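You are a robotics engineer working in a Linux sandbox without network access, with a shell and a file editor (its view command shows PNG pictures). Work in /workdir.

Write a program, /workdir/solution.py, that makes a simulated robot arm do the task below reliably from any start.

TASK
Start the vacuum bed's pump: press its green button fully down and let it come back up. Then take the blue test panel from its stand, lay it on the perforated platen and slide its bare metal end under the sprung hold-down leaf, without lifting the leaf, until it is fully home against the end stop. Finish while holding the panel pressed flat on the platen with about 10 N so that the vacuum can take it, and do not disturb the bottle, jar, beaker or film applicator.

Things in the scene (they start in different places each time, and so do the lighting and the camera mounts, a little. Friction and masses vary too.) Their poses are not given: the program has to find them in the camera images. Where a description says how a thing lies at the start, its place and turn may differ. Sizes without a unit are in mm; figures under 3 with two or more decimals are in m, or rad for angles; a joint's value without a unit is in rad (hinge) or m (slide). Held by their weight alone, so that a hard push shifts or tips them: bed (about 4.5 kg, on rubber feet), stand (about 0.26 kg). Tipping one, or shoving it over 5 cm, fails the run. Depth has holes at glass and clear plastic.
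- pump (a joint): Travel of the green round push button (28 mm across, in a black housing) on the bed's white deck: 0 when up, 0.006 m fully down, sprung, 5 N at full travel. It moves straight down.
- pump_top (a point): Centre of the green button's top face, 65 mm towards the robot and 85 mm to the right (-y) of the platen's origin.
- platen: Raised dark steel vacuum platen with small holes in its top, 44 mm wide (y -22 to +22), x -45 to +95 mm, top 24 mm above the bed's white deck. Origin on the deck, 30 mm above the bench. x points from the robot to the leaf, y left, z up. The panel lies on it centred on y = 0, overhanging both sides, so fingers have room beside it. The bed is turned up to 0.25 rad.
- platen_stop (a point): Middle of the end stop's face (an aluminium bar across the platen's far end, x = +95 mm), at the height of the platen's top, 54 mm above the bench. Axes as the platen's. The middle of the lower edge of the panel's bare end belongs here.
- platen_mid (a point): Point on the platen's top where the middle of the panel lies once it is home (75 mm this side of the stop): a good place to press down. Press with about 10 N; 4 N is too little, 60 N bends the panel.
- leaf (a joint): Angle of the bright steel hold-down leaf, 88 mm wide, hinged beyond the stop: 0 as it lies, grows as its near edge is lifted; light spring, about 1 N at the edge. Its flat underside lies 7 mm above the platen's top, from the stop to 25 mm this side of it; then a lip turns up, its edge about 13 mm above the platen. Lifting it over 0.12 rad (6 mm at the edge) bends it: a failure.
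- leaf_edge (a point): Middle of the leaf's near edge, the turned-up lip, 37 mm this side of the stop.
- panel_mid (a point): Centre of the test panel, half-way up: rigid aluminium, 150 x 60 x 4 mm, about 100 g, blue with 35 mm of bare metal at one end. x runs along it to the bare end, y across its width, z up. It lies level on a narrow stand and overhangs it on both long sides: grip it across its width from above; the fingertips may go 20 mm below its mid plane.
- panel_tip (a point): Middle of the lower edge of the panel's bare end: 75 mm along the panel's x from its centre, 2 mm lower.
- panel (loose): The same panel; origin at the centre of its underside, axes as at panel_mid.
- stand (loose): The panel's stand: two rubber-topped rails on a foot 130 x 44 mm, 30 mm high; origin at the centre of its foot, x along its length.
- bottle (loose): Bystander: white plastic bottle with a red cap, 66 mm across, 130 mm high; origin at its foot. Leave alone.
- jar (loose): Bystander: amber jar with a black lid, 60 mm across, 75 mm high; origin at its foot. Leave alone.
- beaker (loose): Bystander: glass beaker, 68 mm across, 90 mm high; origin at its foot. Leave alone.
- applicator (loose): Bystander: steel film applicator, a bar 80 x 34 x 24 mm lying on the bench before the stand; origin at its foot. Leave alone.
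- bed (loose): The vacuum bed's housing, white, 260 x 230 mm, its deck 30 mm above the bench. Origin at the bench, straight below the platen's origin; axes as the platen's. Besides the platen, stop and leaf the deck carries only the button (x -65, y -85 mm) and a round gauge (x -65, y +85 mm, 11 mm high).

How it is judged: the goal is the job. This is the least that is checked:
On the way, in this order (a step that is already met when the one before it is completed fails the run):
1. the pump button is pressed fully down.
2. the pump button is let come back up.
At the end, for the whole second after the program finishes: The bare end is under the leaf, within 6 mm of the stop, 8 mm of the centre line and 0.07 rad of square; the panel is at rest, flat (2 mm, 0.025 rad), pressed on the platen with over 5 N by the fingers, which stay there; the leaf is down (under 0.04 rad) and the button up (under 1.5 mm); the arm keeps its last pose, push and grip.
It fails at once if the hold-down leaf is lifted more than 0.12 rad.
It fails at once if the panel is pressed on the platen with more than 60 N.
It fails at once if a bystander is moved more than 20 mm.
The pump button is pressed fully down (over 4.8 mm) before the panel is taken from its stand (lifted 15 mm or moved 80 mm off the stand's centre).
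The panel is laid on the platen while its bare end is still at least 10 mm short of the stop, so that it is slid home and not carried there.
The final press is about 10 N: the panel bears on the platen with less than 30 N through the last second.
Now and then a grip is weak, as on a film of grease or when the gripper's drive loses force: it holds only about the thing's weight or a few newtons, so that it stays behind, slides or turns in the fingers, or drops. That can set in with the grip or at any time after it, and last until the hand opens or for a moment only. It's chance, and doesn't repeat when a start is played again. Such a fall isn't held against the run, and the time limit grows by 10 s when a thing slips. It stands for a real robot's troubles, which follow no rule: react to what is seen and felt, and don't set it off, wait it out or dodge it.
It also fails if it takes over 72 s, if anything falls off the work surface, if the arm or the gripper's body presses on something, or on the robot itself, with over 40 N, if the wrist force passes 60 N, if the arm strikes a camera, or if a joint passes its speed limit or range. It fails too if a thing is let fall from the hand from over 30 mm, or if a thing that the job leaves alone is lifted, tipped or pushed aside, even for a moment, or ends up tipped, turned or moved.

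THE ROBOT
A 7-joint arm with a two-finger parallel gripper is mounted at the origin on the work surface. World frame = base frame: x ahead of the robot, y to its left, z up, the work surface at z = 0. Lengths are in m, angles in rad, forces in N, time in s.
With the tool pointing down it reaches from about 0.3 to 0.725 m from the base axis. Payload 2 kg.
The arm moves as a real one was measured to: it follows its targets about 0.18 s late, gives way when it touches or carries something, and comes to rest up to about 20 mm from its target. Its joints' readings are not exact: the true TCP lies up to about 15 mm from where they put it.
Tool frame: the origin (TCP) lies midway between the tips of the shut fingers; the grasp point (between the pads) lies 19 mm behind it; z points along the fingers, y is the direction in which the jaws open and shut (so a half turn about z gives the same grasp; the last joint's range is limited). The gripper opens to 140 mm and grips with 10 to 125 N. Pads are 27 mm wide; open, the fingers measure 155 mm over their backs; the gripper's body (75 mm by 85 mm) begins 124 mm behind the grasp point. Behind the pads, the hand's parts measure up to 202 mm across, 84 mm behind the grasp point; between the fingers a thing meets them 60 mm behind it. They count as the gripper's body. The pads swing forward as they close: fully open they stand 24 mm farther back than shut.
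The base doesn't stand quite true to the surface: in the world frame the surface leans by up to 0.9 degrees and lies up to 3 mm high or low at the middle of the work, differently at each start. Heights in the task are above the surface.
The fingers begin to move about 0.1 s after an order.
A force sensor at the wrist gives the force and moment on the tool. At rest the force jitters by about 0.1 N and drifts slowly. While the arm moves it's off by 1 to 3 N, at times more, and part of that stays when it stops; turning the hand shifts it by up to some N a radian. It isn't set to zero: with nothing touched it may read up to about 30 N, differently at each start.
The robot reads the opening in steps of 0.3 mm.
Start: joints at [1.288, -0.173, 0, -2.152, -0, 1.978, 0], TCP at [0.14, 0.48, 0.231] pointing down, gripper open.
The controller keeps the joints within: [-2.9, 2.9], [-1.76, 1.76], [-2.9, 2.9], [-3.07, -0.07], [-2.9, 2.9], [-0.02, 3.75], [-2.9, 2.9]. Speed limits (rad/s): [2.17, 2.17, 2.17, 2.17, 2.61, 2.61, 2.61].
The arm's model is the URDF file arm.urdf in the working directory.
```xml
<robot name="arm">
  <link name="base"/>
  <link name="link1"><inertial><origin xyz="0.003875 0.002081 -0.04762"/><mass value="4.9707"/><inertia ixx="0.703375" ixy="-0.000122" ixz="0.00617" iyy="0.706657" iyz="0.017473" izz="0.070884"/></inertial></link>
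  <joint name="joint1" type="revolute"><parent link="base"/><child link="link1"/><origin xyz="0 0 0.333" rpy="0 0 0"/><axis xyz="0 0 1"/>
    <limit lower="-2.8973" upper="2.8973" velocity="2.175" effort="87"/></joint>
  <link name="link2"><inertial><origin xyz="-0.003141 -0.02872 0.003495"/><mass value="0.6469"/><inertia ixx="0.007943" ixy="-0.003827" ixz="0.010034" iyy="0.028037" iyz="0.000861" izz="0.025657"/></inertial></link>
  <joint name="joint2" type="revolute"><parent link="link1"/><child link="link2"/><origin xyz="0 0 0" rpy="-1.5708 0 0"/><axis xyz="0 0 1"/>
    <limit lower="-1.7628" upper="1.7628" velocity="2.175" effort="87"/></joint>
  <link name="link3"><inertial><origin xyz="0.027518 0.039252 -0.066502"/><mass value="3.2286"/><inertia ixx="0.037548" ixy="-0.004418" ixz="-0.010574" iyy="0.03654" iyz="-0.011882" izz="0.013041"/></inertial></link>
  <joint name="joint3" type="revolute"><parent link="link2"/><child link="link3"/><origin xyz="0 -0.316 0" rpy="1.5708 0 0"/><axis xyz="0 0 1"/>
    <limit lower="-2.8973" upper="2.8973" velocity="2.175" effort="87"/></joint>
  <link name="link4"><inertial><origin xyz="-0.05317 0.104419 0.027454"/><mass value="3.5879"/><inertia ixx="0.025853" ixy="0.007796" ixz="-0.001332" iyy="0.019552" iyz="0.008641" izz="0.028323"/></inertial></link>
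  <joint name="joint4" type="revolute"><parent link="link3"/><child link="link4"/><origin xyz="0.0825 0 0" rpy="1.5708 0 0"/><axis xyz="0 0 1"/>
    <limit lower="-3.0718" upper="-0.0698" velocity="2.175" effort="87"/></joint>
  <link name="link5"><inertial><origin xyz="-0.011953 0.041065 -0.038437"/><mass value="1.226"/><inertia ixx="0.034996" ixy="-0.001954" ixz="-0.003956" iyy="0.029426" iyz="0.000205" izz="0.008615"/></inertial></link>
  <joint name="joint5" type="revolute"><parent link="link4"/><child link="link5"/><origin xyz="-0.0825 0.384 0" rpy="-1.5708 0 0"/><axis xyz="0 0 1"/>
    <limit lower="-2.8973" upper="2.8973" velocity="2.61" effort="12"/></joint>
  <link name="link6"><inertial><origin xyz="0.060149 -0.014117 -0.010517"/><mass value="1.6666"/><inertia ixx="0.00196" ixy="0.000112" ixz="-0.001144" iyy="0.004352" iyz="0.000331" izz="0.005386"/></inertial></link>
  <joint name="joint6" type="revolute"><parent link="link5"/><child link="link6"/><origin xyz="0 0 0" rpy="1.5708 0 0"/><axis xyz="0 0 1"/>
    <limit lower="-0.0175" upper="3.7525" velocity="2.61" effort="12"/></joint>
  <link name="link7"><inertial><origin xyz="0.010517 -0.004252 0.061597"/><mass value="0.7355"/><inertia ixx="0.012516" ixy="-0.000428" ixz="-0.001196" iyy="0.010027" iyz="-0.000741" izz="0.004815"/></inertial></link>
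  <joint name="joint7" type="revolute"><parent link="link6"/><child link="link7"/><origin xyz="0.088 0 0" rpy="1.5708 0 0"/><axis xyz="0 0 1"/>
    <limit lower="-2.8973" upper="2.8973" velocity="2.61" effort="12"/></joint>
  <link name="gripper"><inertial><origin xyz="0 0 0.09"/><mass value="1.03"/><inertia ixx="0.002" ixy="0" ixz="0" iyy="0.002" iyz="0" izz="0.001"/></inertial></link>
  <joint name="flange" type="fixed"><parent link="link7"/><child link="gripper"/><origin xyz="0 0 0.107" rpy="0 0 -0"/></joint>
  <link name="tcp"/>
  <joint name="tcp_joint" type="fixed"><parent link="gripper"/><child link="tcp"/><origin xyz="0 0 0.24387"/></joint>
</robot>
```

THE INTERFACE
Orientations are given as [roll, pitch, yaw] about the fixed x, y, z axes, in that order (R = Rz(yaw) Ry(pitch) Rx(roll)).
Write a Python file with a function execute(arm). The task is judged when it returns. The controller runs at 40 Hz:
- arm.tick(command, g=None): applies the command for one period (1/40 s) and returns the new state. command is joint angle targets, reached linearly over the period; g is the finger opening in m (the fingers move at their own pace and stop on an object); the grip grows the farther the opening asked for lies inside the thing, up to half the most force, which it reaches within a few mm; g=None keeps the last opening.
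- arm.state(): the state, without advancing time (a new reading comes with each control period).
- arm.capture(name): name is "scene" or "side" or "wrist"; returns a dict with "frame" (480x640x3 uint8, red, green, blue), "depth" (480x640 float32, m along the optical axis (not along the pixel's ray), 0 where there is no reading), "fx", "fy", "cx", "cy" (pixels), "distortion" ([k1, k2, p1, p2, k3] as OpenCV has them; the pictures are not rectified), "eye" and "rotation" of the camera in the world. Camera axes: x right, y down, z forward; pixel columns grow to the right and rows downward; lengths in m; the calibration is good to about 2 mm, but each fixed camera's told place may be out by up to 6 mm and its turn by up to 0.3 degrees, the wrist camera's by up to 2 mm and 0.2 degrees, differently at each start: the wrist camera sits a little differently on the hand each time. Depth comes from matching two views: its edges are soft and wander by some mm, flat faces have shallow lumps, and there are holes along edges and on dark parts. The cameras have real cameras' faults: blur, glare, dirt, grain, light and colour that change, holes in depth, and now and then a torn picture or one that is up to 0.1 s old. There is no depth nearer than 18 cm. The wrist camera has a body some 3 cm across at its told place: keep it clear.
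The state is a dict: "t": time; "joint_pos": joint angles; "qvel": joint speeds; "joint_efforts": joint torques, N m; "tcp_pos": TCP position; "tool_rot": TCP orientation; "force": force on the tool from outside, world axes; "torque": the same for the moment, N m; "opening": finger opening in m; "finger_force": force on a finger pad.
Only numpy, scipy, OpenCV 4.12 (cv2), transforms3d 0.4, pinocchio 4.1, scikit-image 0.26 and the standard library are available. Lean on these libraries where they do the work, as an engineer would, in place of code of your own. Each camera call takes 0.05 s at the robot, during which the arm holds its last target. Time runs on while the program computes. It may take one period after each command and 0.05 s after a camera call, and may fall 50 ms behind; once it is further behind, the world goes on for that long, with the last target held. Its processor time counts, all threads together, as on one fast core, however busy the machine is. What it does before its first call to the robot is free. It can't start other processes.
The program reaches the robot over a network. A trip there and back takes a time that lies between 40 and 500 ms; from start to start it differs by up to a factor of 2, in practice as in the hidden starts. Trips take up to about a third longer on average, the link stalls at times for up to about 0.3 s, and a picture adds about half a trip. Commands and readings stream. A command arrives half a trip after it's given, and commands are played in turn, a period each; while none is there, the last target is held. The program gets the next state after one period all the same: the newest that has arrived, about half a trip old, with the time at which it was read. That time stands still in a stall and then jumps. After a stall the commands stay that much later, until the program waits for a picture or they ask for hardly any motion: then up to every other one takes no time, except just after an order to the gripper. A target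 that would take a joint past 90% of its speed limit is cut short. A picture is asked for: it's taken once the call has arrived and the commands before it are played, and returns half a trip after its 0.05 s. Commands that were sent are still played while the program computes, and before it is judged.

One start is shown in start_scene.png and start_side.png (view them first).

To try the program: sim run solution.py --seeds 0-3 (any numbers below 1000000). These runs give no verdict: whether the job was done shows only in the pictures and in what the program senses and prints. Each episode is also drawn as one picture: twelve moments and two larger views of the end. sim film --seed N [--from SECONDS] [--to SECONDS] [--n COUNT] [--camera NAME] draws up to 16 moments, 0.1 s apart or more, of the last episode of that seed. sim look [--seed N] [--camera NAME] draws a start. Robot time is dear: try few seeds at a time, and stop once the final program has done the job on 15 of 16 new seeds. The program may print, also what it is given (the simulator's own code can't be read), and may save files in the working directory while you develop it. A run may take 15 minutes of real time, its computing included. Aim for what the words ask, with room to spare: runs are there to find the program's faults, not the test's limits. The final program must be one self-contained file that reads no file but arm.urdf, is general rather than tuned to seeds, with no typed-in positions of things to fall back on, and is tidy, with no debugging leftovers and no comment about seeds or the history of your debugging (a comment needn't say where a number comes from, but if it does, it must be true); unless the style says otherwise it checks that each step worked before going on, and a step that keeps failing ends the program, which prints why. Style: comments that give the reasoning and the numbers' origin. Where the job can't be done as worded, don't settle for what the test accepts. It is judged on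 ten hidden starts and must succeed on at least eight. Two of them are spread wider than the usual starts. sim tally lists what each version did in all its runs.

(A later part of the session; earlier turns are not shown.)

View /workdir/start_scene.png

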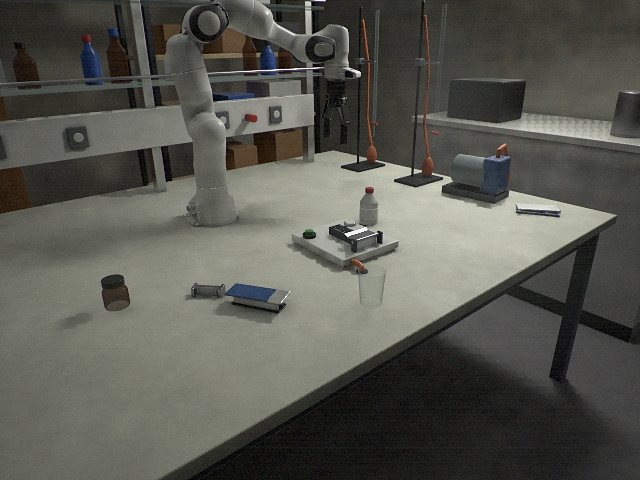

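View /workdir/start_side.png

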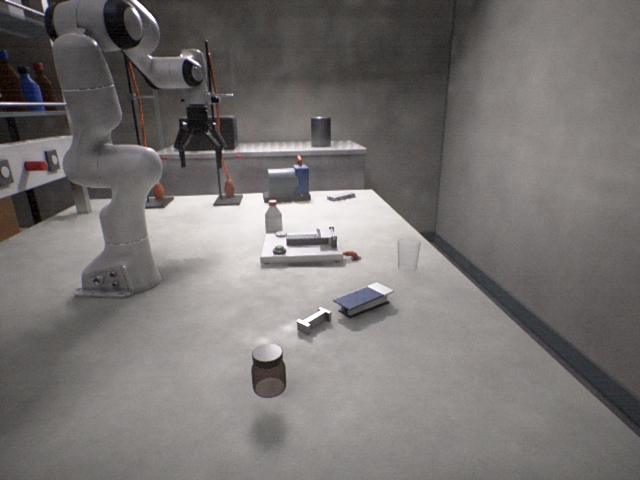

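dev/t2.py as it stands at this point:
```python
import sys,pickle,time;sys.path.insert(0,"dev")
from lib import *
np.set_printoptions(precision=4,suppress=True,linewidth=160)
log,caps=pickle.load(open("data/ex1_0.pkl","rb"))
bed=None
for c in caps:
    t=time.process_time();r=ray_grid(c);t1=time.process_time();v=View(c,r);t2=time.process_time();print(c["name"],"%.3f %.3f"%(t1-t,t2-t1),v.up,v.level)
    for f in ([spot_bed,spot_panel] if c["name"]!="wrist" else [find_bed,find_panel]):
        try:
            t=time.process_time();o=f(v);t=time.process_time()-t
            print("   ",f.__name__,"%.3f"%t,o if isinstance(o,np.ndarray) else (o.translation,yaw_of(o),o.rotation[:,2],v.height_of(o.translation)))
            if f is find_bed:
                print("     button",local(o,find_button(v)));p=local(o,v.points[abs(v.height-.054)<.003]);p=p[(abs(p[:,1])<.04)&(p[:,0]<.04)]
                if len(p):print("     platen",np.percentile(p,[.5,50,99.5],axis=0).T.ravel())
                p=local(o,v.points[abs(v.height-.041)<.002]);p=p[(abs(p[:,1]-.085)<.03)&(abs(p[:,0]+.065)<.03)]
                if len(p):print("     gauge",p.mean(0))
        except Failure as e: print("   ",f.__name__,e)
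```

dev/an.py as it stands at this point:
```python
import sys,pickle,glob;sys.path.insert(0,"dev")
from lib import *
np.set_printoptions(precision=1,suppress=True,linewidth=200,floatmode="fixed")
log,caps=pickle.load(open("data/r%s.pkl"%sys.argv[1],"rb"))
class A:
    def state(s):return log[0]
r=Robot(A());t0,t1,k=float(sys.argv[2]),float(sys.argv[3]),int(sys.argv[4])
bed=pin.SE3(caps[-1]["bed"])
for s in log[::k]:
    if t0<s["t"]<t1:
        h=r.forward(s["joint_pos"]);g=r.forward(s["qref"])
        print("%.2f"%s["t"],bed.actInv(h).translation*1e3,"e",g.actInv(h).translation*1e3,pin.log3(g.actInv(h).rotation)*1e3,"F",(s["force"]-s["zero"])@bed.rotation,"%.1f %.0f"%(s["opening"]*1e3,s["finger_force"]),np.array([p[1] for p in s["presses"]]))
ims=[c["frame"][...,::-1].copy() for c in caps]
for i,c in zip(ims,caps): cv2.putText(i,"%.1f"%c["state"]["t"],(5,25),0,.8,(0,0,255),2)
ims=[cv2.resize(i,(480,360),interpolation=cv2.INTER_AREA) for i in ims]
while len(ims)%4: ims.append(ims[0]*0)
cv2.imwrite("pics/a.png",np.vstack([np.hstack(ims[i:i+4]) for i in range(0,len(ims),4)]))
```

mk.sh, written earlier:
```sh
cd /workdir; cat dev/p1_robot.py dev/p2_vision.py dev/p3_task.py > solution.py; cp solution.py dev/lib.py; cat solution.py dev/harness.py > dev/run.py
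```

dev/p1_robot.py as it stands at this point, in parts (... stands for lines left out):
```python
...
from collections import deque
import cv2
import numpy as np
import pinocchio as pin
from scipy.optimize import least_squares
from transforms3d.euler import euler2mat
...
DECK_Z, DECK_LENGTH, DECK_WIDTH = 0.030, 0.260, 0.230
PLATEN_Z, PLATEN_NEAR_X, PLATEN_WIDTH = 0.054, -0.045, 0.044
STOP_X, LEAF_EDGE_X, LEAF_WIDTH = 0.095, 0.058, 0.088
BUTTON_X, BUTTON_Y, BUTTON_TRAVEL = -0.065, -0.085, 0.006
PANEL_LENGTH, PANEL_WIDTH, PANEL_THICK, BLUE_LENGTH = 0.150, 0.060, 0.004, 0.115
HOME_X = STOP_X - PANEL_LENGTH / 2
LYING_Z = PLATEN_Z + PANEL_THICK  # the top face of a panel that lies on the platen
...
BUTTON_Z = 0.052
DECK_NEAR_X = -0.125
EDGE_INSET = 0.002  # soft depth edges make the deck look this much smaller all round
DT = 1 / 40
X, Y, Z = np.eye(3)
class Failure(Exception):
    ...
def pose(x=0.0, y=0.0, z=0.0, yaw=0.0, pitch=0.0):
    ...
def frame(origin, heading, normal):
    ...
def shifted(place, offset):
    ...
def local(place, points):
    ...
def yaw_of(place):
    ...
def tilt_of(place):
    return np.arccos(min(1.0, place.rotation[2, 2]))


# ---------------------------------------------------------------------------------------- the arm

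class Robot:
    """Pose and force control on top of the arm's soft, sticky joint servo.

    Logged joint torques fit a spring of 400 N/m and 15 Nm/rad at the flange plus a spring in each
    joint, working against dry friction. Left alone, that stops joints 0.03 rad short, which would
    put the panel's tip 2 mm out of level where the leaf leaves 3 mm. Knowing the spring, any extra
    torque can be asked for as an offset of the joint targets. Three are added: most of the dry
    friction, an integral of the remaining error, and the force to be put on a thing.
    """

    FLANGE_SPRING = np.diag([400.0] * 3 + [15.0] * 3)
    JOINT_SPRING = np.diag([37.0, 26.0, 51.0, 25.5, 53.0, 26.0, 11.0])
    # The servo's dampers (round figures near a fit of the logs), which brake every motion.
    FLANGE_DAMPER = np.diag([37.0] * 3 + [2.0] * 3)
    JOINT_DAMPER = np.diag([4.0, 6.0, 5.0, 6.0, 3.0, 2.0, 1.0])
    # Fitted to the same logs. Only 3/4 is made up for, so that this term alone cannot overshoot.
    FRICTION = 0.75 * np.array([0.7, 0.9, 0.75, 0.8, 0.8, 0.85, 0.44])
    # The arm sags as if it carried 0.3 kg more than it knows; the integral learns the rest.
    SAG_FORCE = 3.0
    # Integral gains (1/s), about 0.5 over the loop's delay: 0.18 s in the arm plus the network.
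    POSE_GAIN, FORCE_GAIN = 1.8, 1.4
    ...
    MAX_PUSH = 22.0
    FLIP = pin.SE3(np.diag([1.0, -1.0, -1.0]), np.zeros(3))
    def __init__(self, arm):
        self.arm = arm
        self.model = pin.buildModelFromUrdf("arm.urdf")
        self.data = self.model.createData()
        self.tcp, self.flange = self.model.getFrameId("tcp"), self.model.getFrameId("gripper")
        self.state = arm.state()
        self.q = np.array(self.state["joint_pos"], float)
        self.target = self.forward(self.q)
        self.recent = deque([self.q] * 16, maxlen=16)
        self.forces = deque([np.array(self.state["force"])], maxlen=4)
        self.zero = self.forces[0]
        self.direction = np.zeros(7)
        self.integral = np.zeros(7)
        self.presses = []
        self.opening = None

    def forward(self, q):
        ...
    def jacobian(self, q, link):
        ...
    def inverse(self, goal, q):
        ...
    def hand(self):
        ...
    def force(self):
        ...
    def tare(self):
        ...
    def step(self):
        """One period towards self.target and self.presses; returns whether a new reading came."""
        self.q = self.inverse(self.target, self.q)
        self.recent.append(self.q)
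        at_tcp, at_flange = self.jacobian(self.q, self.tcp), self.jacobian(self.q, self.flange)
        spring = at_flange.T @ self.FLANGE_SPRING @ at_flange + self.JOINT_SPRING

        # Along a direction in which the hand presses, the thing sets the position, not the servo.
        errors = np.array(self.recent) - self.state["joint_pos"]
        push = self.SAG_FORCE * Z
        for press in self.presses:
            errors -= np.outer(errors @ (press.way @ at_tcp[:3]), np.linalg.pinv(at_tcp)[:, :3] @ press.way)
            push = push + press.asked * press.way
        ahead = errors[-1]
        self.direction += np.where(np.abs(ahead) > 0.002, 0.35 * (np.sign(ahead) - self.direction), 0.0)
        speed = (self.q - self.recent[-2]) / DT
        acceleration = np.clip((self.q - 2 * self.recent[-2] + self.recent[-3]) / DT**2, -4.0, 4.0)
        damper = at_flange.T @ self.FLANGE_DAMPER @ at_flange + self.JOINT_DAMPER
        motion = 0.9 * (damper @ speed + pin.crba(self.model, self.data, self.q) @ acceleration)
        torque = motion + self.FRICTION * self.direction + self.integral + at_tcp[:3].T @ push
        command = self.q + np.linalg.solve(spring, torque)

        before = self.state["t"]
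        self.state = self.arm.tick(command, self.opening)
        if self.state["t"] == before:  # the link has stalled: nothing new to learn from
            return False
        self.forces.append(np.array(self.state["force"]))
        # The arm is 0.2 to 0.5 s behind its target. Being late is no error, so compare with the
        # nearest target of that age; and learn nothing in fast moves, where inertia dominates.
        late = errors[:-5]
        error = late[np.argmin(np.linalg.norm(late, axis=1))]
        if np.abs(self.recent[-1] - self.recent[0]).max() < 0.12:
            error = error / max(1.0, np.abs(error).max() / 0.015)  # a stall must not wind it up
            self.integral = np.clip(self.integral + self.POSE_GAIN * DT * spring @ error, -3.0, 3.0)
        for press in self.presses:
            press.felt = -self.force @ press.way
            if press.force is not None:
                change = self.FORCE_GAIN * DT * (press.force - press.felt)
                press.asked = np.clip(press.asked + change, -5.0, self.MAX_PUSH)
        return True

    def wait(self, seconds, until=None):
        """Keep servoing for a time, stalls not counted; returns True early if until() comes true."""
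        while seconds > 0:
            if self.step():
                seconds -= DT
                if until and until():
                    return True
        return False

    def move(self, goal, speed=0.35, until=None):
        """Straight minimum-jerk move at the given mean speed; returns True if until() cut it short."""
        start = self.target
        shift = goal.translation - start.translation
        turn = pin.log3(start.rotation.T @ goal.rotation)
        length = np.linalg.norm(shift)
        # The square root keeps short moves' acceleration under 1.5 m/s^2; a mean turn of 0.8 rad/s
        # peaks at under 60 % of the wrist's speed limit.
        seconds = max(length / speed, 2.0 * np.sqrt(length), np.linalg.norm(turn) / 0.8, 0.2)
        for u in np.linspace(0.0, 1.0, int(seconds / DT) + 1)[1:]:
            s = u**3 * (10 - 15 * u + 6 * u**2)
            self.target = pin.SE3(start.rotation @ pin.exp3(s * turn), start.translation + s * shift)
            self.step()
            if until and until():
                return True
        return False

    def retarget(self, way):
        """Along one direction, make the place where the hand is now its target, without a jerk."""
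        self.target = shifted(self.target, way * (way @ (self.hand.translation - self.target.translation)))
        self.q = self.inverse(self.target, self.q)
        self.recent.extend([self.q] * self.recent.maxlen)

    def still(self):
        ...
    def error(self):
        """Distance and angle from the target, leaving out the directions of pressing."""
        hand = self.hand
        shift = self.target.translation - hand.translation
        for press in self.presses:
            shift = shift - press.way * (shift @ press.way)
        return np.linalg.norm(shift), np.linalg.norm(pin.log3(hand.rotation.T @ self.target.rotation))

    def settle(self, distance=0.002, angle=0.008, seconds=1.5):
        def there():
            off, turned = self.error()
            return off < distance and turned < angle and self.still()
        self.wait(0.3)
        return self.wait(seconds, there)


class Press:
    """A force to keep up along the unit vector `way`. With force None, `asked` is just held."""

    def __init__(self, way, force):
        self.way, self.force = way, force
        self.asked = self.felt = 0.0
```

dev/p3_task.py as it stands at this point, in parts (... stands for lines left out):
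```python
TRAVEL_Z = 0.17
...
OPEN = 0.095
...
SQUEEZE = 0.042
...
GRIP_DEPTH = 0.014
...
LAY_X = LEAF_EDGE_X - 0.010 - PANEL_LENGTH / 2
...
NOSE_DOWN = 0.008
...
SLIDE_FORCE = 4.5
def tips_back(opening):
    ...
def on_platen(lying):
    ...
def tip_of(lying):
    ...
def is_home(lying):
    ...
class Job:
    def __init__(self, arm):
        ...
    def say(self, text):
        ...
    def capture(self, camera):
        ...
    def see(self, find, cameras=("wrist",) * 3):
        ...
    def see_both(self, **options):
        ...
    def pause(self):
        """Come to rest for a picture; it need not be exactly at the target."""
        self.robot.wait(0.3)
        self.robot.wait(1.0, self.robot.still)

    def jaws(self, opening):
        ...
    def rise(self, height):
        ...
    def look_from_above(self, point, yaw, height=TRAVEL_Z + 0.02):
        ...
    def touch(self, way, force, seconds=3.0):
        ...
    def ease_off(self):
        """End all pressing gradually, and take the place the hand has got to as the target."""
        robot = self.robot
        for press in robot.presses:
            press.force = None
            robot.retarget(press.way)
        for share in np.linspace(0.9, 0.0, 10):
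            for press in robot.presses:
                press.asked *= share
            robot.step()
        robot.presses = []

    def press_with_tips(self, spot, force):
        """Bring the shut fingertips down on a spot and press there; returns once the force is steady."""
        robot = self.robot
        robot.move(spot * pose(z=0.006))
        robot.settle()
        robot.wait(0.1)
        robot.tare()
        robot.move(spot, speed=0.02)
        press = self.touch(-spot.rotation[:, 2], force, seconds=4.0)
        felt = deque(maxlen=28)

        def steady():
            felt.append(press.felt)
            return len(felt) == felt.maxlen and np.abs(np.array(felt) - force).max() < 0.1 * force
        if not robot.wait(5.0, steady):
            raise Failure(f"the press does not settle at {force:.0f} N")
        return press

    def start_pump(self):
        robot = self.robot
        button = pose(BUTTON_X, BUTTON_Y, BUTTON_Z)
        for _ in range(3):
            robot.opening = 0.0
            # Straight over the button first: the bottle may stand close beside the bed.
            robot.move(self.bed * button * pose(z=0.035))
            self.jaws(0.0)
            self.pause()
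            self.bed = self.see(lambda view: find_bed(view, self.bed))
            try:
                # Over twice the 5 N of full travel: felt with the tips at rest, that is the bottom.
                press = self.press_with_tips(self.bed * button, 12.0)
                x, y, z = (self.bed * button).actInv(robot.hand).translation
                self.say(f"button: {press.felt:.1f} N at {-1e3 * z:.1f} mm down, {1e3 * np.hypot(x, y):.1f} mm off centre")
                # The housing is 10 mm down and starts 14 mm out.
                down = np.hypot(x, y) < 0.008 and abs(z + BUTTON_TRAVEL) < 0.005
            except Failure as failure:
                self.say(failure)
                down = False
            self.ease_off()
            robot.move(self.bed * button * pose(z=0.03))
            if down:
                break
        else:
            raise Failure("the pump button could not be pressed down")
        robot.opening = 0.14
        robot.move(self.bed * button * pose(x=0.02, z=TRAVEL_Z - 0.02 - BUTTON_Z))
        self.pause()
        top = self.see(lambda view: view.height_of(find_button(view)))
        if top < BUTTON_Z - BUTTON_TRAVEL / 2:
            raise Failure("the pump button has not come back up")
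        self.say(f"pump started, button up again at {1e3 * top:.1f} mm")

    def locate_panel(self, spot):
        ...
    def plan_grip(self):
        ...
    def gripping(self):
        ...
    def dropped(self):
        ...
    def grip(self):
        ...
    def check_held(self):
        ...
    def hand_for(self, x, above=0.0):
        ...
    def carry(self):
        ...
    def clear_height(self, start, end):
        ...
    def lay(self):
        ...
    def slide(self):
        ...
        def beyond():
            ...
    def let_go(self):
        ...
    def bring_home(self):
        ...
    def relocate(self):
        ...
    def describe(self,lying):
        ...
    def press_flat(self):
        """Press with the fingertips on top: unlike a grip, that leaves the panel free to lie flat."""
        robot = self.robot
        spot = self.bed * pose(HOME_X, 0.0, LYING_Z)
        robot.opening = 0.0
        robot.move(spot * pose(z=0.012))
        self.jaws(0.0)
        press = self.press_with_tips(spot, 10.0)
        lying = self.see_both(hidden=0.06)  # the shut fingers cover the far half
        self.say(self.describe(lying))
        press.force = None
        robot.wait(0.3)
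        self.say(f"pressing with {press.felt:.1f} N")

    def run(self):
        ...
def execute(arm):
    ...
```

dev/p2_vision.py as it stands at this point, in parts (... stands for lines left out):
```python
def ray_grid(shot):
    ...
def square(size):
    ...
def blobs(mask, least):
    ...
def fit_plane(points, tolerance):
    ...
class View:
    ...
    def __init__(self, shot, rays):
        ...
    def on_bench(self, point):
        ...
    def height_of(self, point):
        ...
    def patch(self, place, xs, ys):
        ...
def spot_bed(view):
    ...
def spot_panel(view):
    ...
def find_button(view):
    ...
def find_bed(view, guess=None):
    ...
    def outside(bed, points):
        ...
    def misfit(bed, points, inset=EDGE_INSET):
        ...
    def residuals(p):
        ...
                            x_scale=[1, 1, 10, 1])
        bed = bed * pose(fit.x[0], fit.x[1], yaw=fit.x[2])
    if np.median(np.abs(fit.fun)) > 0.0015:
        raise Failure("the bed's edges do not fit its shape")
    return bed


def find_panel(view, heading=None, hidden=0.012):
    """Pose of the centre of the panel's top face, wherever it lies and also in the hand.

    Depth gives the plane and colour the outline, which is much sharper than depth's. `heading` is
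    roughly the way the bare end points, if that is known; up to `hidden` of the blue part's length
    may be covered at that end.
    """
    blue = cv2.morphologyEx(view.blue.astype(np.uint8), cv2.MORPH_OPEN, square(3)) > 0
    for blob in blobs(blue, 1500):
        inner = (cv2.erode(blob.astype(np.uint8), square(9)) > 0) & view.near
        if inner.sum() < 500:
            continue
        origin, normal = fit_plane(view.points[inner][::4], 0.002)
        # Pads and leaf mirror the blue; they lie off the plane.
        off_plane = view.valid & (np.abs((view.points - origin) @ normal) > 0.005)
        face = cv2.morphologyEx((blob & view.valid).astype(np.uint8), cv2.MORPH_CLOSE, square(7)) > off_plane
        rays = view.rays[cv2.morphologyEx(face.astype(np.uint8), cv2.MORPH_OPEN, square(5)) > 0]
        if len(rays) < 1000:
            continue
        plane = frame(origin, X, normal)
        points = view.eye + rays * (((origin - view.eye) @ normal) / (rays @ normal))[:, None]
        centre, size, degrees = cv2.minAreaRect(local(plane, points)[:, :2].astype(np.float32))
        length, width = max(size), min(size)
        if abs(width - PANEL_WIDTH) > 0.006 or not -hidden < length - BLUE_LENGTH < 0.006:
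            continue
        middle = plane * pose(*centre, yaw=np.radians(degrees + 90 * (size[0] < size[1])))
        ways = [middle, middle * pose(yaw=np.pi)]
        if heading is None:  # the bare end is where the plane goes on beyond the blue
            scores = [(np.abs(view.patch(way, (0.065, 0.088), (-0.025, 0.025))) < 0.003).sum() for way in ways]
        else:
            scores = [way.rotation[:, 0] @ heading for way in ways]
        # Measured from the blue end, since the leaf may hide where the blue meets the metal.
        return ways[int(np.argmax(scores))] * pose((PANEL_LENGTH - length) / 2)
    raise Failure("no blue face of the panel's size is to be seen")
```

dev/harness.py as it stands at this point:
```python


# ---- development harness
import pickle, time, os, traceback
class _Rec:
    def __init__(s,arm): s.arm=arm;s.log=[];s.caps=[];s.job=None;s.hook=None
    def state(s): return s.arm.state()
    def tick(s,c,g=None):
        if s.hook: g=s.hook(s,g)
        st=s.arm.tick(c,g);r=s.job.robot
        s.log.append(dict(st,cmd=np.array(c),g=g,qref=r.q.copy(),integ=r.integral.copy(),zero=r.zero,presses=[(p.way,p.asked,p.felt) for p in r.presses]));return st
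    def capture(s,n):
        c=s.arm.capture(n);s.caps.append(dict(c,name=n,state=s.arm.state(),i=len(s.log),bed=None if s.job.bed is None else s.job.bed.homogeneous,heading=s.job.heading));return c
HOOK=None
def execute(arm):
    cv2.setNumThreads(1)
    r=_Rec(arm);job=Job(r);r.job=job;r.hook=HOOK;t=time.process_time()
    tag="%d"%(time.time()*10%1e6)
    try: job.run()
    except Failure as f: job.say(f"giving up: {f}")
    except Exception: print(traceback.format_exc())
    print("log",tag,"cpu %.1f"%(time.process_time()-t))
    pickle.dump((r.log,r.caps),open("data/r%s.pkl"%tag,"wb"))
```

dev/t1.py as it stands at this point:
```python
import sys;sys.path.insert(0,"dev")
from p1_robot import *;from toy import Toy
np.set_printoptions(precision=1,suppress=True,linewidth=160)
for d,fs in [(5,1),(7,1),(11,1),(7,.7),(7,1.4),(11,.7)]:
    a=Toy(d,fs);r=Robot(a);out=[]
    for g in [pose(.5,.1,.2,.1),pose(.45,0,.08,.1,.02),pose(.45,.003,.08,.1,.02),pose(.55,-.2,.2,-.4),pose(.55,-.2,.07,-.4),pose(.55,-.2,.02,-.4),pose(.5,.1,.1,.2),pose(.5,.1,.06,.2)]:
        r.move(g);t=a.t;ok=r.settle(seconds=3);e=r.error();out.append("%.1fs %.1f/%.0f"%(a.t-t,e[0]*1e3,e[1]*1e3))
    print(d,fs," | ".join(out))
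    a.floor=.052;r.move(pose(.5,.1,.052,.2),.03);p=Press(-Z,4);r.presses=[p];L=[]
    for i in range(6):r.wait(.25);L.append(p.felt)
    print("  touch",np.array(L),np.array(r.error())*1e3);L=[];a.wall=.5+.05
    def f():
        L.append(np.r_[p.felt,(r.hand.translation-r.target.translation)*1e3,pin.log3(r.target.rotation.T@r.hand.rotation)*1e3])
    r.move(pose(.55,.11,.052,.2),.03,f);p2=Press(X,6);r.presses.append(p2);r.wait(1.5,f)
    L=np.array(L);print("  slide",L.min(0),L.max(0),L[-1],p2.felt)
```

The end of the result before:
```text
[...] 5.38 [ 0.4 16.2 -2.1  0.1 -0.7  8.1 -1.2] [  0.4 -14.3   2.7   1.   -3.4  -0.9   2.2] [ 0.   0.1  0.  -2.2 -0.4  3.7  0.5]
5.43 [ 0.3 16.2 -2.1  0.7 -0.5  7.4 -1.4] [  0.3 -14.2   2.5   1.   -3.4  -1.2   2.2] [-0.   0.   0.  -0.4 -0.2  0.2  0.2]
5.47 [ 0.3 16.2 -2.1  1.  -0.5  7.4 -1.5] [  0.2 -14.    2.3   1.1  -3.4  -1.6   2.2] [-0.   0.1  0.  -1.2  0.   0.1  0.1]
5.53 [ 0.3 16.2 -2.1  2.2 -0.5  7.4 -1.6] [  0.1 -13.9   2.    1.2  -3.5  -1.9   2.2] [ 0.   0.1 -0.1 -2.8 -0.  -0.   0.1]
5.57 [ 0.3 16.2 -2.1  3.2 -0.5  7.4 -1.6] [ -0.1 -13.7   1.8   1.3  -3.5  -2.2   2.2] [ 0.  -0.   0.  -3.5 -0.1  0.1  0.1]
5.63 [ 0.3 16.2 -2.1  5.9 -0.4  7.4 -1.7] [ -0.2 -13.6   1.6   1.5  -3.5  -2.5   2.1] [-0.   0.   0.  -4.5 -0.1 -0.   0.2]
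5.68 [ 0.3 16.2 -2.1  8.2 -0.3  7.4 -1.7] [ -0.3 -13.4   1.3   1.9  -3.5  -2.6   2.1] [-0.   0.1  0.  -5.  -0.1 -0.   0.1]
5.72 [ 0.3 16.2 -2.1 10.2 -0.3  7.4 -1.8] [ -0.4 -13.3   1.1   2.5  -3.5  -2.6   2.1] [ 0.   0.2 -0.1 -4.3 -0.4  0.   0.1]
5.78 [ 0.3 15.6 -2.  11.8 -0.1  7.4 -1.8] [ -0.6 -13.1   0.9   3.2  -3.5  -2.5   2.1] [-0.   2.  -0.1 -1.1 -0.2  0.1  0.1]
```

```bash
cd /workdir; cat > dev/ed.py <<'E'
def edit(f,*pairs):
    s=open(f).read()
    for a,b in pairs:
        assert s.count(a)==1,(a,s.count(a))
        s=s.replace(a,b)
    open(f,"w").write(s)
def between(f,a,b,new):
    s=open(f).read();assert s.count(a)==1,a;i=s.index(a);j=s.index(b,i);open(f,"w").write(s[:i]+new+s[j:])
E
python3 - <<'E'
import sys;sys.path.insert(0,"dev")
from ed import *
f="dev/p1_robot.py"
between(f,"    # Fitted to the same logs. Only","    # Integral gains",'''    # Dry friction and a constant sag, in Nm, fitted to the same logs. Only 85 % of the friction is
    # made up for, so that this term alone cannot drive a joint past its target.
    FRICTION = 0.85 * np.array([0.72, 1.0, 0.73, 0.98, 0.75, 0.84, 0.45])
    SAG = np.array([-0.4, -1.55, 0.0, 0.85, 0.05, -0.05, 0.0])
''')
edit(f,("* 16, maxlen=16)","* 32, maxlen=32)\n        self.stalled = 0.0"),
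("push = self.SAG_FORCE * Z","push = np.zeros(3)"),
("motion + self.FRICTION * self.direction +","motion + self.SAG + self.FRICTION * self.direction +"),
("1.8, 1.4","1.5, 1.4"))
between(f,'''        if self.state["t"] == before''',"        for press in self.presses:\n            press.felt",'''        if self.state["t"] == before:  # the link has stalled, which also leaves the commands later
            self.stalled = min(self.stalled + 1.0, 16.0)
            return False
        self.stalled = max(self.stalled - 0.25, 0.0)
        self.forces.append(np.array(self.state["force"]))
        # The arm is about 0.25 s behind its target. Being late is no error, so compare with the
        # nearest target that is 0.12 to 0.4 s old, or older after a stall.
        oldest = -16 - int(self.stalled)
        late = errors[oldest:-5]
        error = late[np.argmin(np.linalg.norm(late, axis=1))]
        if np.abs(self.recent[-1] - self.recent[oldest]).max() < 0.06:
            error = error / max(1.0, np.abs(error).max() / 0.015)
            self.integral = np.clip(self.integral + self.POSE_GAIN * DT * spring @ error, -2.0, 2.0)
        else:  # what was learnt is mostly leftover friction, which a larger move makes stale
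            self.integral *= 0.9
''')
between(f,"        length = np.linalg.norm(shift)","            self.step()\n            if until",'''        length = np.linalg.norm(shift)

        def along(share):
            return pin.SE3(start.rotation @ pin.exp3(share * turn), start.translation + share * shift)

        # Walking the path first shows that it can be reached, and how fast the joints must turn.
        path = [self.q]
        for share in np.linspace(0.1, 1.0, 10):
            path.append(self.inverse(along(share), path[-1]))
        if np.any(path < self.model.lowerPositionLimit + 0.08) or np.any(path > self.model.upperPositionLimit - 0.08):
            raise Failure(f"the way to {goal.translation.round(3)} leads past a joint's range")
        sweep = 10 * np.abs(np.diff(path, axis=0)).max()
        # Minimum jerk peaks at 1.9 times the mean, so 0.6 rad/s uses half the speed limit. The
        # square root keeps the acceleration of short moves under 1.2 m/s^2.
        seconds = max(length / speed, sweep / 0.6, 2.2 * np.sqrt(length), 0.2)
        for u in np.linspace(0.0, 1.0, int(seconds / DT) + 1)[1:]:
            self.target = along(u**3 * (10 - 15 * u + 6 * u**2))
''')
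between(f,"    def settle(","\n\nclass Press",'''    def hold_until(self, condition, lasting, seconds):
        """Wait at most `seconds` for condition() to stay true for `lasting`; returns whether it did."""
        results = deque([False], maxlen=round(lasting / DT))

        def lasted():
            results.append(condition())
            return all(results)
        return self.wait(seconds, lasted)

    def settle(self, distance=0.002, angle=0.008, seconds=1.5):
        """Give the servo time to get this near. Whether the step worked is checked afterwards."""
        self.wait(0.2)
        self.hold_until(lambda: np.all(np.less(self.error(), (distance, angle))) and self.still(), 0.15, seconds)
''')
f="dev/p3_task.py"
between(f,"    def press_with_tips","    def start_pump",'''    def press_with_tips(self, spot, force, forward=0.0):
        """Bring the shut fingertips down on a spot and press there."""
        robot = self.robot
        ahead, side, up = spot.rotation.T
        robot.move(spot * pose(z=0.007), speed=0.06)
        robot.settle()
        robot.tare()
        robot.move(spot * pose(z=-0.002), speed=0.02)
        press = Press(-up, force)
        robot.presses.append(press)
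        if not robot.wait(2.0, lambda: press.felt > 2.5):
            raise Failure("the fingertips feel nothing")
        # Planted, the rubber tips cannot be steered sideways: position control would only drag
        # at what they stand on. So from here on the sideways forces are controlled as well.
        robot.presses += [Press(ahead, forward), Press(side, 0.0)]
        if not robot.hold_until(lambda: press.felt > 0.8 * force and robot.still(), 0.3, 4.0):
            raise Failure(f"only {press.felt:.1f} N felt where {force:.0f} N was wanted")
        return press

''')
edit(f,('''        press = self.press_with_tips(spot, 10.0)
''','''        press = self.press_with_tips(spot, 10.0, forward=1.0)
        robot.hold_until(lambda: abs(press.felt - 10.0) < 0.7, 0.8, 4.0)
'''),
('''        press.force = None
        robot.wait(0.3)''','''        for p in robot.presses:
            p.force = None
        robot.wait(0.5)'''),
('''        self.robot.wait(0.3)
        self.robot.wait(1.0, self.robot.still)''','''        self.robot.wait(0.25)
        self.robot.hold_until(self.robot.still, 0.1, 1.0)'''))
f="dev/p2_vision.py"
between(f,"        centre, size, degrees = cv2.minAreaRect","    raise Failure(\"no blue",'''        middle, length, _ = outline(plane, points)
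        ways = [middle, middle * pose(yaw=np.pi)]
        if heading is None:  # the bare end is where the plane goes on beyond the blue
            scores = [(np.abs(view.patch(way, (0.065, 0.088), (-0.025, 0.025))) < 0.003).sum() for way in ways]
        else:
            scores = [way.rotation[:, 0] @ heading for way in ways]
        way = ways[int(np.argmax(scores))]
        if not -hidden < length - BLUE_LENGTH < 0.025:
            continue
        # Measure from the blue end, on the first 95 mm: further on, the leaf may cover the blue,
        # or the leaf and the bare metal may mirror it.
        middle, length, width = outline(way, points[local(way, points)[:, 0] < 0.095 - length / 2])
        if abs(width - PANEL_WIDTH) < 0.006:
            return middle * pose((PANEL_LENGTH - length) / 2)
''')
edit(f,("        middle, length, _ = outline(plane, points)\n","        middle, length, width = outline(plane, points)\n        if width > length:\n            middle, length = middle * pose(yaw=np.pi / 2), width\n"),
("def find_panel(",'''def outline(plane, points):
    """Centre pose, size in x and size in y of the least rectangle round points that lie in a plane."""
    centre, size, degrees = cv2.minAreaRect(local(plane, points)[:, :2].astype(np.float32))
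    quarters = round(degrees / 90)  # of its four headings, keep the one nearest the plane's own
    return plane * pose(*centre, yaw=np.radians(degrees - 90 * quarters)), *(size[::-1] if quarters % 2 else size)


def find_panel('''))
edit("dev/harness.py",('tag="%d"%(time.time()*10%1e6)','tag="%d"%(abs(arm.state()["force"].sum())*1e5%1e5)'))
E
sh dev/mk.sh; export OPENBLAS_NUM_THREADS=1; python3 dev/t1.py | head -0; sed -i 's/from p1_robot/from lib/' dev/t1.py;  python3 dev/t1.py; python3 dev/t2.py | grep panel;  time sim run dev/run.py --seeds 1,5,6,7
```

```text
5 1 0.4s 1.0/2 | 0.6s 1.1/3 | 0.4s 1.2/2 | 0.6s 1.5/2 | 0.7s 1.5/4 | 0.5s 1.4/2 | 0.6s 0.7/3 | 0.5s 1.3/2
  touch [0.  1.7 2.5 3.2 3.7 3.8] [1.8 3.4]
  slide [ 0.1 -7.1 -1.6 -0.3  0.  -6.  -1. ] [4.9 0.2 0.2 0.  0.3 4.2 0.8] [ 4.4  0.2  0.2 -0.2  0.3  0.   0.8] 5.816811792848707
7 1 0.4s 1.2/2 | 0.7s 1.4/3 | 0.4s 1.4/2 | 0.7s 1.4/2 | 0.8s 1.8/4 | 0.4s 1.9/3 | 0.7s 1.3/2 | 0.9s 1.5/1
  touch [-0.1  2.   2.6  3.4  3.6  3.8] [1.3 2.6]
  slide [ 0.1 -9.6 -1.3 -0.3 -0.1 -5.7 -0.5] [ 5.   0.2 -0.1  0.   0.7  4.2  2. ] [ 4.5  0.2 -0.2 -0.2 -0.1  0.  -0.5] 6.058350600335169
11 1 0.4s 1.4/2 | 2.0s 1.7/0 | 0.5s 1.0/1 | 0.8s 1.4/2 | 1.9s 1.5/1 | 1.0s 1.7/3 | 1.0s 1.9/1 | 0.8s 1.5/3
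  touch [-0.1 -0.1  2.3  3.2  3.7  3.9] [1.2 3.3]
  slide [ -0.  -14.9  -2.8  -0.3   0.3  -6.7  -0.3] [ 5.4  0.3  0.3  0.   0.3  4.9 -0.3] [ 5.1  0.3  0.3 -0.3  0.3 -1.6 -0.3] 6.7742156953901995
7 0.7 0.8s 1.6/6 | 1.3s 1.1/4 | 3.3s 1.2/4 | 3.3s 2.2/2 | 3.2s 0.9/4 | 3.2s 1.9/4 | 3.2s 1.3/3 | 1.3s 0.7/4
  touch [3.  1.2 1.7 1.5 1.9 2. ] [1.8 4.5]
  slide [  2.1 -12.1  -2.6  -0.4  -0.4  -3.4  -3.3] [ 7.4  0.2 -0.2 -0.1 -0.3  9.8  3.8] [ 4.1  0.2 -0.2 -0.2 -0.3 -0.6  2.6] 5.922550694297591
7 1.4 0.9s 1.5/3 | 1.0s 1.4/5 | 0.4s 1.1/6 | 0.9s 1.2/6 | 0.8s 0.5/6 | 1.5s 1.7/2 | 0.9s 1.8/4 | 1.3s 1.2/2
  touch [0.  1.8 2.  2.7 3.2 3.7] [0.9 0.7]
  slide [  2.1 -11.8  -2.7  -0.3  -0.4 -12.   -0.6] [ 6.   0.2 -0.3 -0.1 -0.4  0.3 -0.6] [ 3.7  0.2 -0.3 -0.2 -0.4 -2.6 -0.6] 5.5024683929692015
11 0.7 1.8s 0.9/6 | 1.7s 1.1/5 | 0.6s 1.1/6 | 1.8s 0.6/4 | 1.7s 0.6/4 | 3.3s 2.4/4 | 3.2s 2.6/3 | 3.2s 2.3/4
  touch [-0.1  0.2  2.8  4.1  5.4  4. ] [0.7 4.3]
  slide [  3.  -15.8  -2.7  -0.3  -1.5  -8.   -3.6] [ 4.7  0.2  0.3 -0.1  1.   9.4  4.4] [ 4.3  0.2  0.2 -0.2 -0.5  3.8 -2.8] 6.11285350945121
    spot_panel 0.013 [ 0.5502 -0.2042  0.0425]
    spot_panel 0.011 [ 0.5754 -0.2148  0.034 ]
    find_panel no blue face of the panel's size is to be seen
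    find_panel 0.058 (array([ 0.5775, -0.212 ,  0.0476]), np.float64(0.09737384151047287), array([-0.027 , -0.0014,  0.9996]), np.float64(0.03388193813564447))
    find_panel 0.043 (array([ 0.5755, -0.2224,  0.0446]), np.float64(0.11203207664627847), array([-0.0223,  0.0271,  0.9994]), np.float64(0.033953047557786005))
    find_panel 0.045 (array([ 0.5716, -0.2189,  0.0412]), np.float64(0.1244675649136949), array([-0.0129,  0.0141,  0.9998]), np.float64(0.03388880995519984))
    find_panel no blue face of the panel's size is to be seen
    find_panel no blue face of the panel's size is to be seen
    spot_panel 0.010 [ 0.5483 -0.2064  0.043 ]
    spot_panel 0.010 [ 0.5773 -0.2121  0.0335]
seed 1: ran (35.14 s, 0.17 s of it while the program computed)
  peaks (forces smoothed over 0.04 s; joint_speed as a share of its limit): {'wrist_N': 13.43, 'joint_speed': 0.52}
  printed:
      9.0 s  button: 11.7 N at 7.9 mm down, 0.7 mm off centre
     10.8 s  pump started, button up again at 51.7 mm
     16.6 s  gripped with 65 N
     21.1 s  over the platen; the panel has moved 0.3 mm in the hand
     24.0 s  laid, tip at [-48.3  -1.6  -0.6] mm from the stop
     27.6 s  pushed with 5.0 N, +1.1 mm from where home was seen
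     29.3 s  tip -0.5 mm from the stop, -0.3 mm sideways, turned -0.004 rad
     33.3 s  tip -0.4 mm from the stop, +0.1 mm sideways, turned +0.001 rad
     33.8 s  pressing with 10.0 N
    log 66779 cpu 4.6
seed 5: ran (34.22 s, 0.1 s of it while the program computed)
  peaks (forces smoothed over 0.04 s; joint_speed as a share of its limit): {'wrist_N': 13.4, 'joint_speed': 0.52}
  printed:
      9.6 s  button: 13.0 N at 6.3 mm down, 0.4 mm off centre
     11.4 s  pump started, button up again at 52.1 mm
     16.4 s  gripped with 63 N
     20.1 s  over the platen; the panel has moved 2.4 mm in the hand
     22.6 s  laid, tip at [-47.3  -0.   -0.2] mm from the stop
     25.8 s  pushed with 5.0 N, +0.9 mm from where home was seen
     27.4 s  tip -1.0 mm from the stop, +0.7 mm sideways, turned +0.002 rad
     32.3 s  tip -0.7 mm from the stop, -0.1 mm sideways, turned -0.003 rad
     32.9 s  pressing with 9.9 N
    log 19516 cpu 4.6
seed 6: ran (4.75 s)
  peaks (forces smoothed over 0.04 s; joint_speed as a share of its limit): {'wrist_N': 4.12, 'joint_speed': 0.52}
  printed:
      3.4 s  giving up: the green button is not to be seen (wrist camera)
    log 4330 cpu 0.9
seed 7: ran (32.3 s, 0.07 s of it while the program computed)
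  peaks (forces smoothed over 0.04 s; joint_speed as a share of its limit): {'wrist_N': 12.84, 'joint_speed': 0.51}
  printed:
      8.6 s  button: 11.2 N at 6.3 mm down, 0.9 mm off centre
     10.4 s  pump started, button up again at 52.3 mm
     15.6 s  gripped with 63 N
     19.0 s  over the platen; the panel has moved 0.4 mm in the hand
     21.5 s  laid, tip at [-46.4  -2.9   0.5] mm from the stop
     25.0 s  pushed with 5.1 N, +1.0 mm from where home was seen
     26.6 s  tip -1.1 mm from the stop, +1.5 mm sideways, turned +0.004 rad
     30.4 s  tip -1.3 mm from the stop, +1.0 mm sideways, turned -0.000 rad
     30.9 s  pressing with 10.0 N
    log 25035 cpu 4.3
seed 1 drawn, picture: /workdir/pics/film_10_1.png
seed 5 drawn, picture: /workdir/pics/film_10_5.png
seed 6 drawn, picture: /workdir/pics/film_10_6.png
seed 7 drawn, picture: /workdir/pics/film_10_7.png
4 run
Exception ignored on flushing sys.stdout:
BrokenPipeError: [Errno 32] Broken pipe

real	1m59.568s
user	0m0.050s
sys	0m0.016s
```

```bash
cd /workdir; python3 dev/an.py 4330 0 0 6
```

View /workdir/pics/a.png

```text
Traceback (most recent call last):
  File "/workdir/dev/an.py", line 8, in <module>
    bed=pin.SE3(caps[-1]["bed"])
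Boost.Python.ArgumentError: Python argument types in
    SE3.__init__(SE3, NoneType)
did not match C++ signature:
    __init__(boost::python::api::object, pinocchio::SE3Tpl<double, 0> clone)
    __init__(boost::python::api::object, pinocchio::SE3Tpl<double, 0> clone)
    __init__(_object* self, pinocchio::SE3Tpl<double, 0> clone)
    __init__(_object* self, Eigen::Matrix<double, 4, 4, 0, 4, 4> array)
    __init__(_object* self, int int)
    __init__(_object* self, Eigen::Quaternion<double, 0> quat, Eigen::Matrix<double, 3, 1, 0, 3, 1> translation)
    __init__(_object* self, Eigen::Matrix<double, 3, 3, 0, 3, 3> rotation, Eigen::Matrix<double, 3, 1, 0, 3, 1> translation)
    __init__(_object* self)
```

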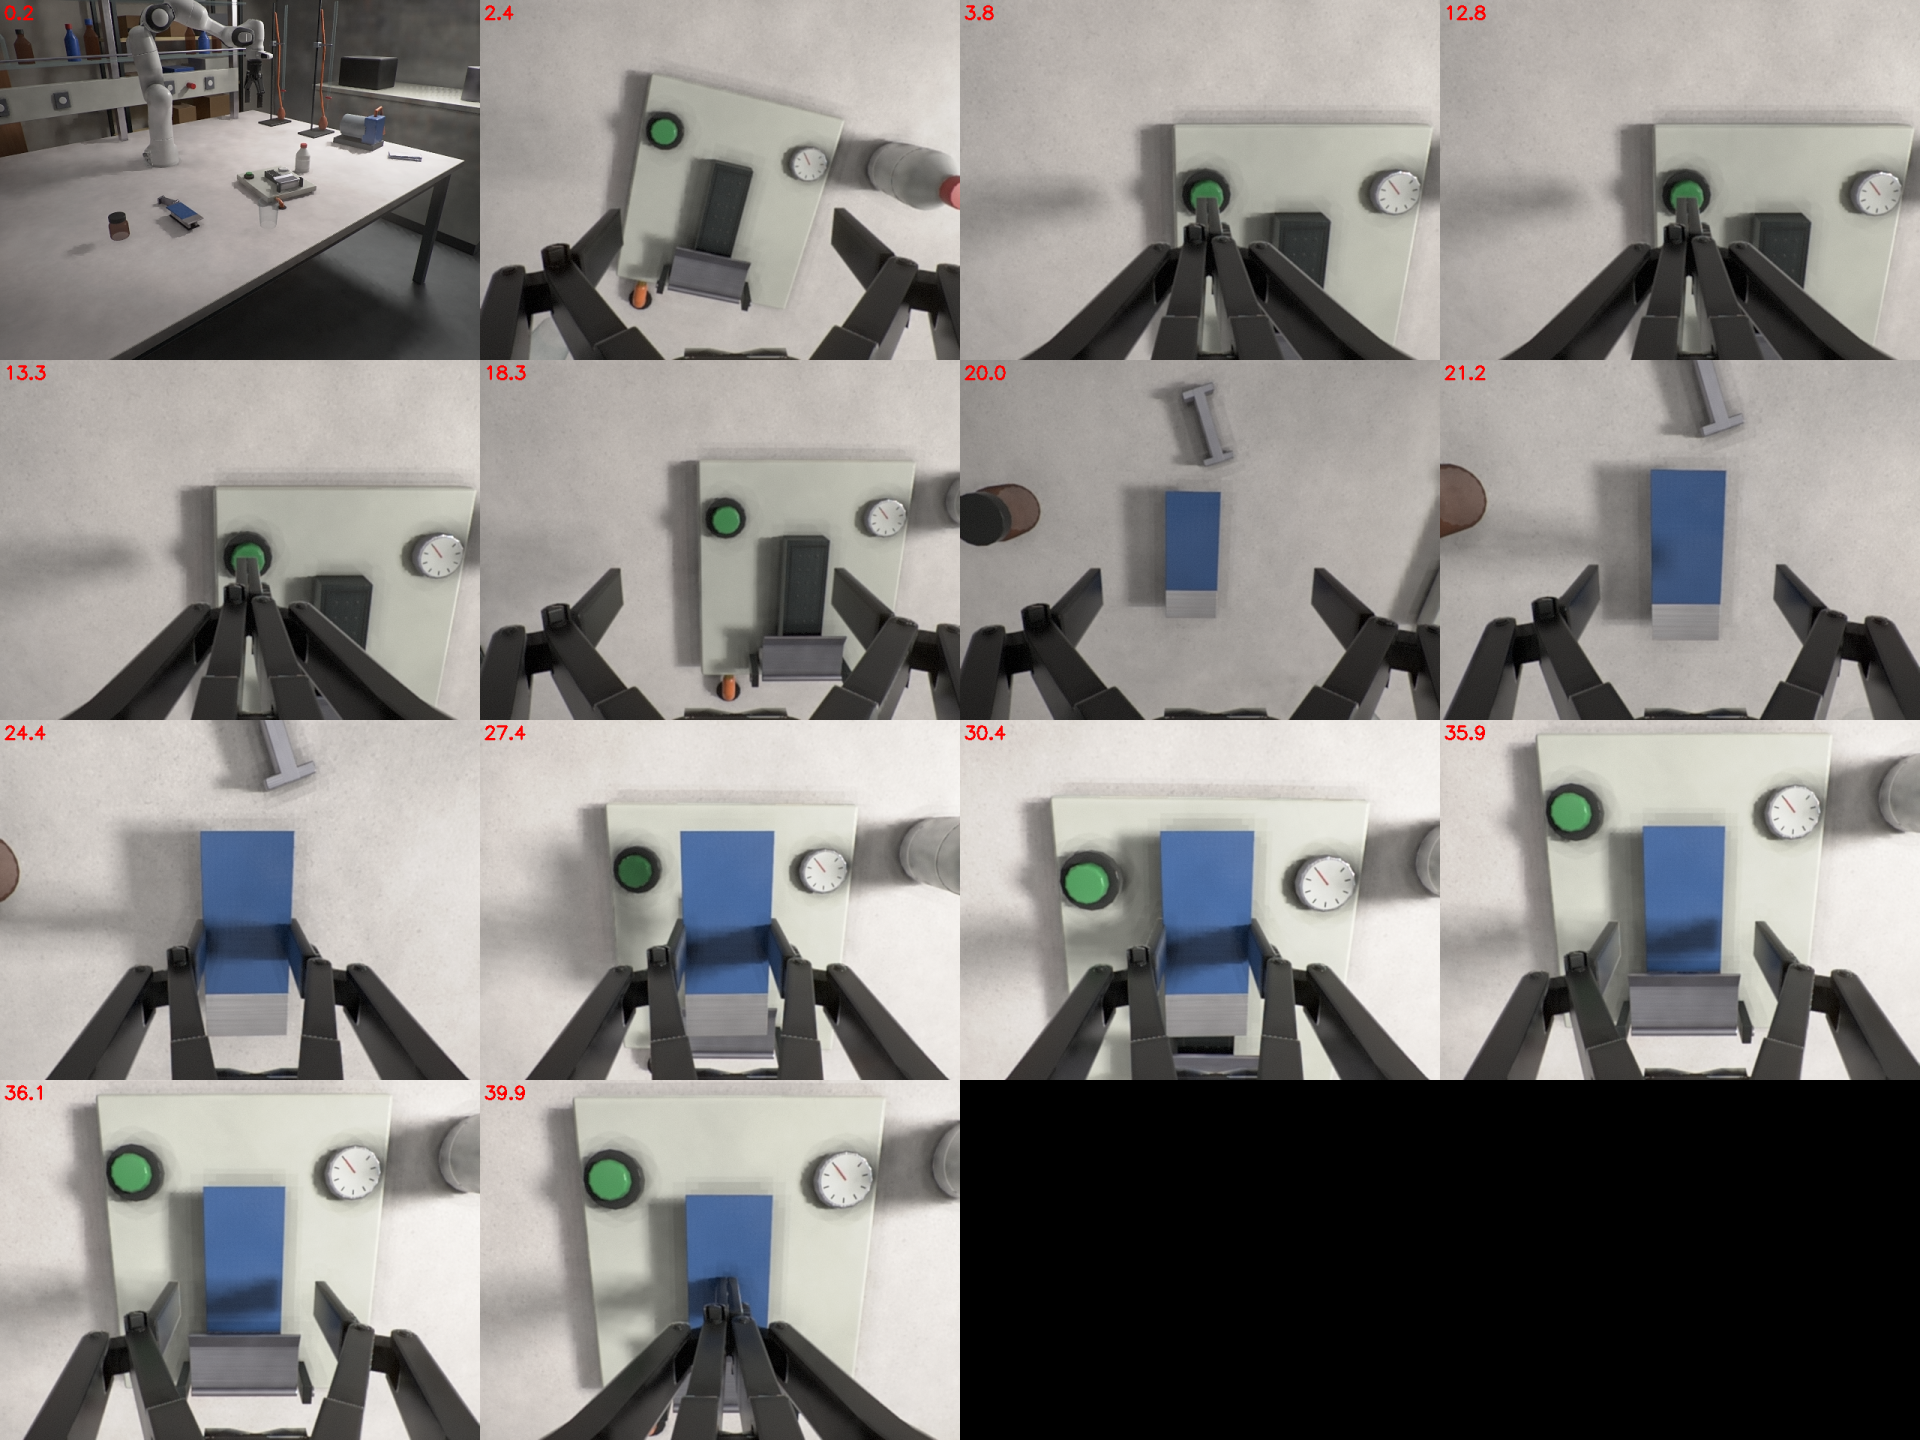

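```bash
cd /workdir; sed -i 's/^bed=pin.SE3(caps\[-1\]\["bed"\])/bed=pose() if caps[-1]["bed"] is None else pin.SE3(caps[-1]["bed"])/' dev/an.py; python3 dev/an.py 4330 0 0 6; python3 - <<'E'
import sys,pickle;sys.path.insert(0,"dev")
from lib import *
log,caps=pickle.load(open("data/r4330.pkl","rb"))
for c in caps:
    v=View(c,ray_grid(c));print(v.up,v.level,v.green.sum(),np.nanmedian(v.height[v.green]),np.nanpercentile(v.height,[1,10,50,90]))
    if c["name"]=="scene":print(spot_bed(v),spot_panel(v))
E
```

View /workdir/pics/a.png

```text
[ 0.0092111  -0.00330953  0.99995208] 0.011154939109393025 0 nan [-7.54421119e-01 -7.45282759e-01  2.67123183e-04  4.92506646e-01]
numpy/lib/_nanfunctions_impl.py:1214: RuntimeWarning: Mean of empty slice
  return np.nanmean(a, axis, out=out, keepdims=keepdims)
Traceback (most recent call last):
  File "<stdin>", line 6, in <module>
  File "/workdir/dev/lib.py", line 359, in spot_panel
    raise Failure("the panel is not to be seen")
lib.Failure: the panel is not to be seen
```

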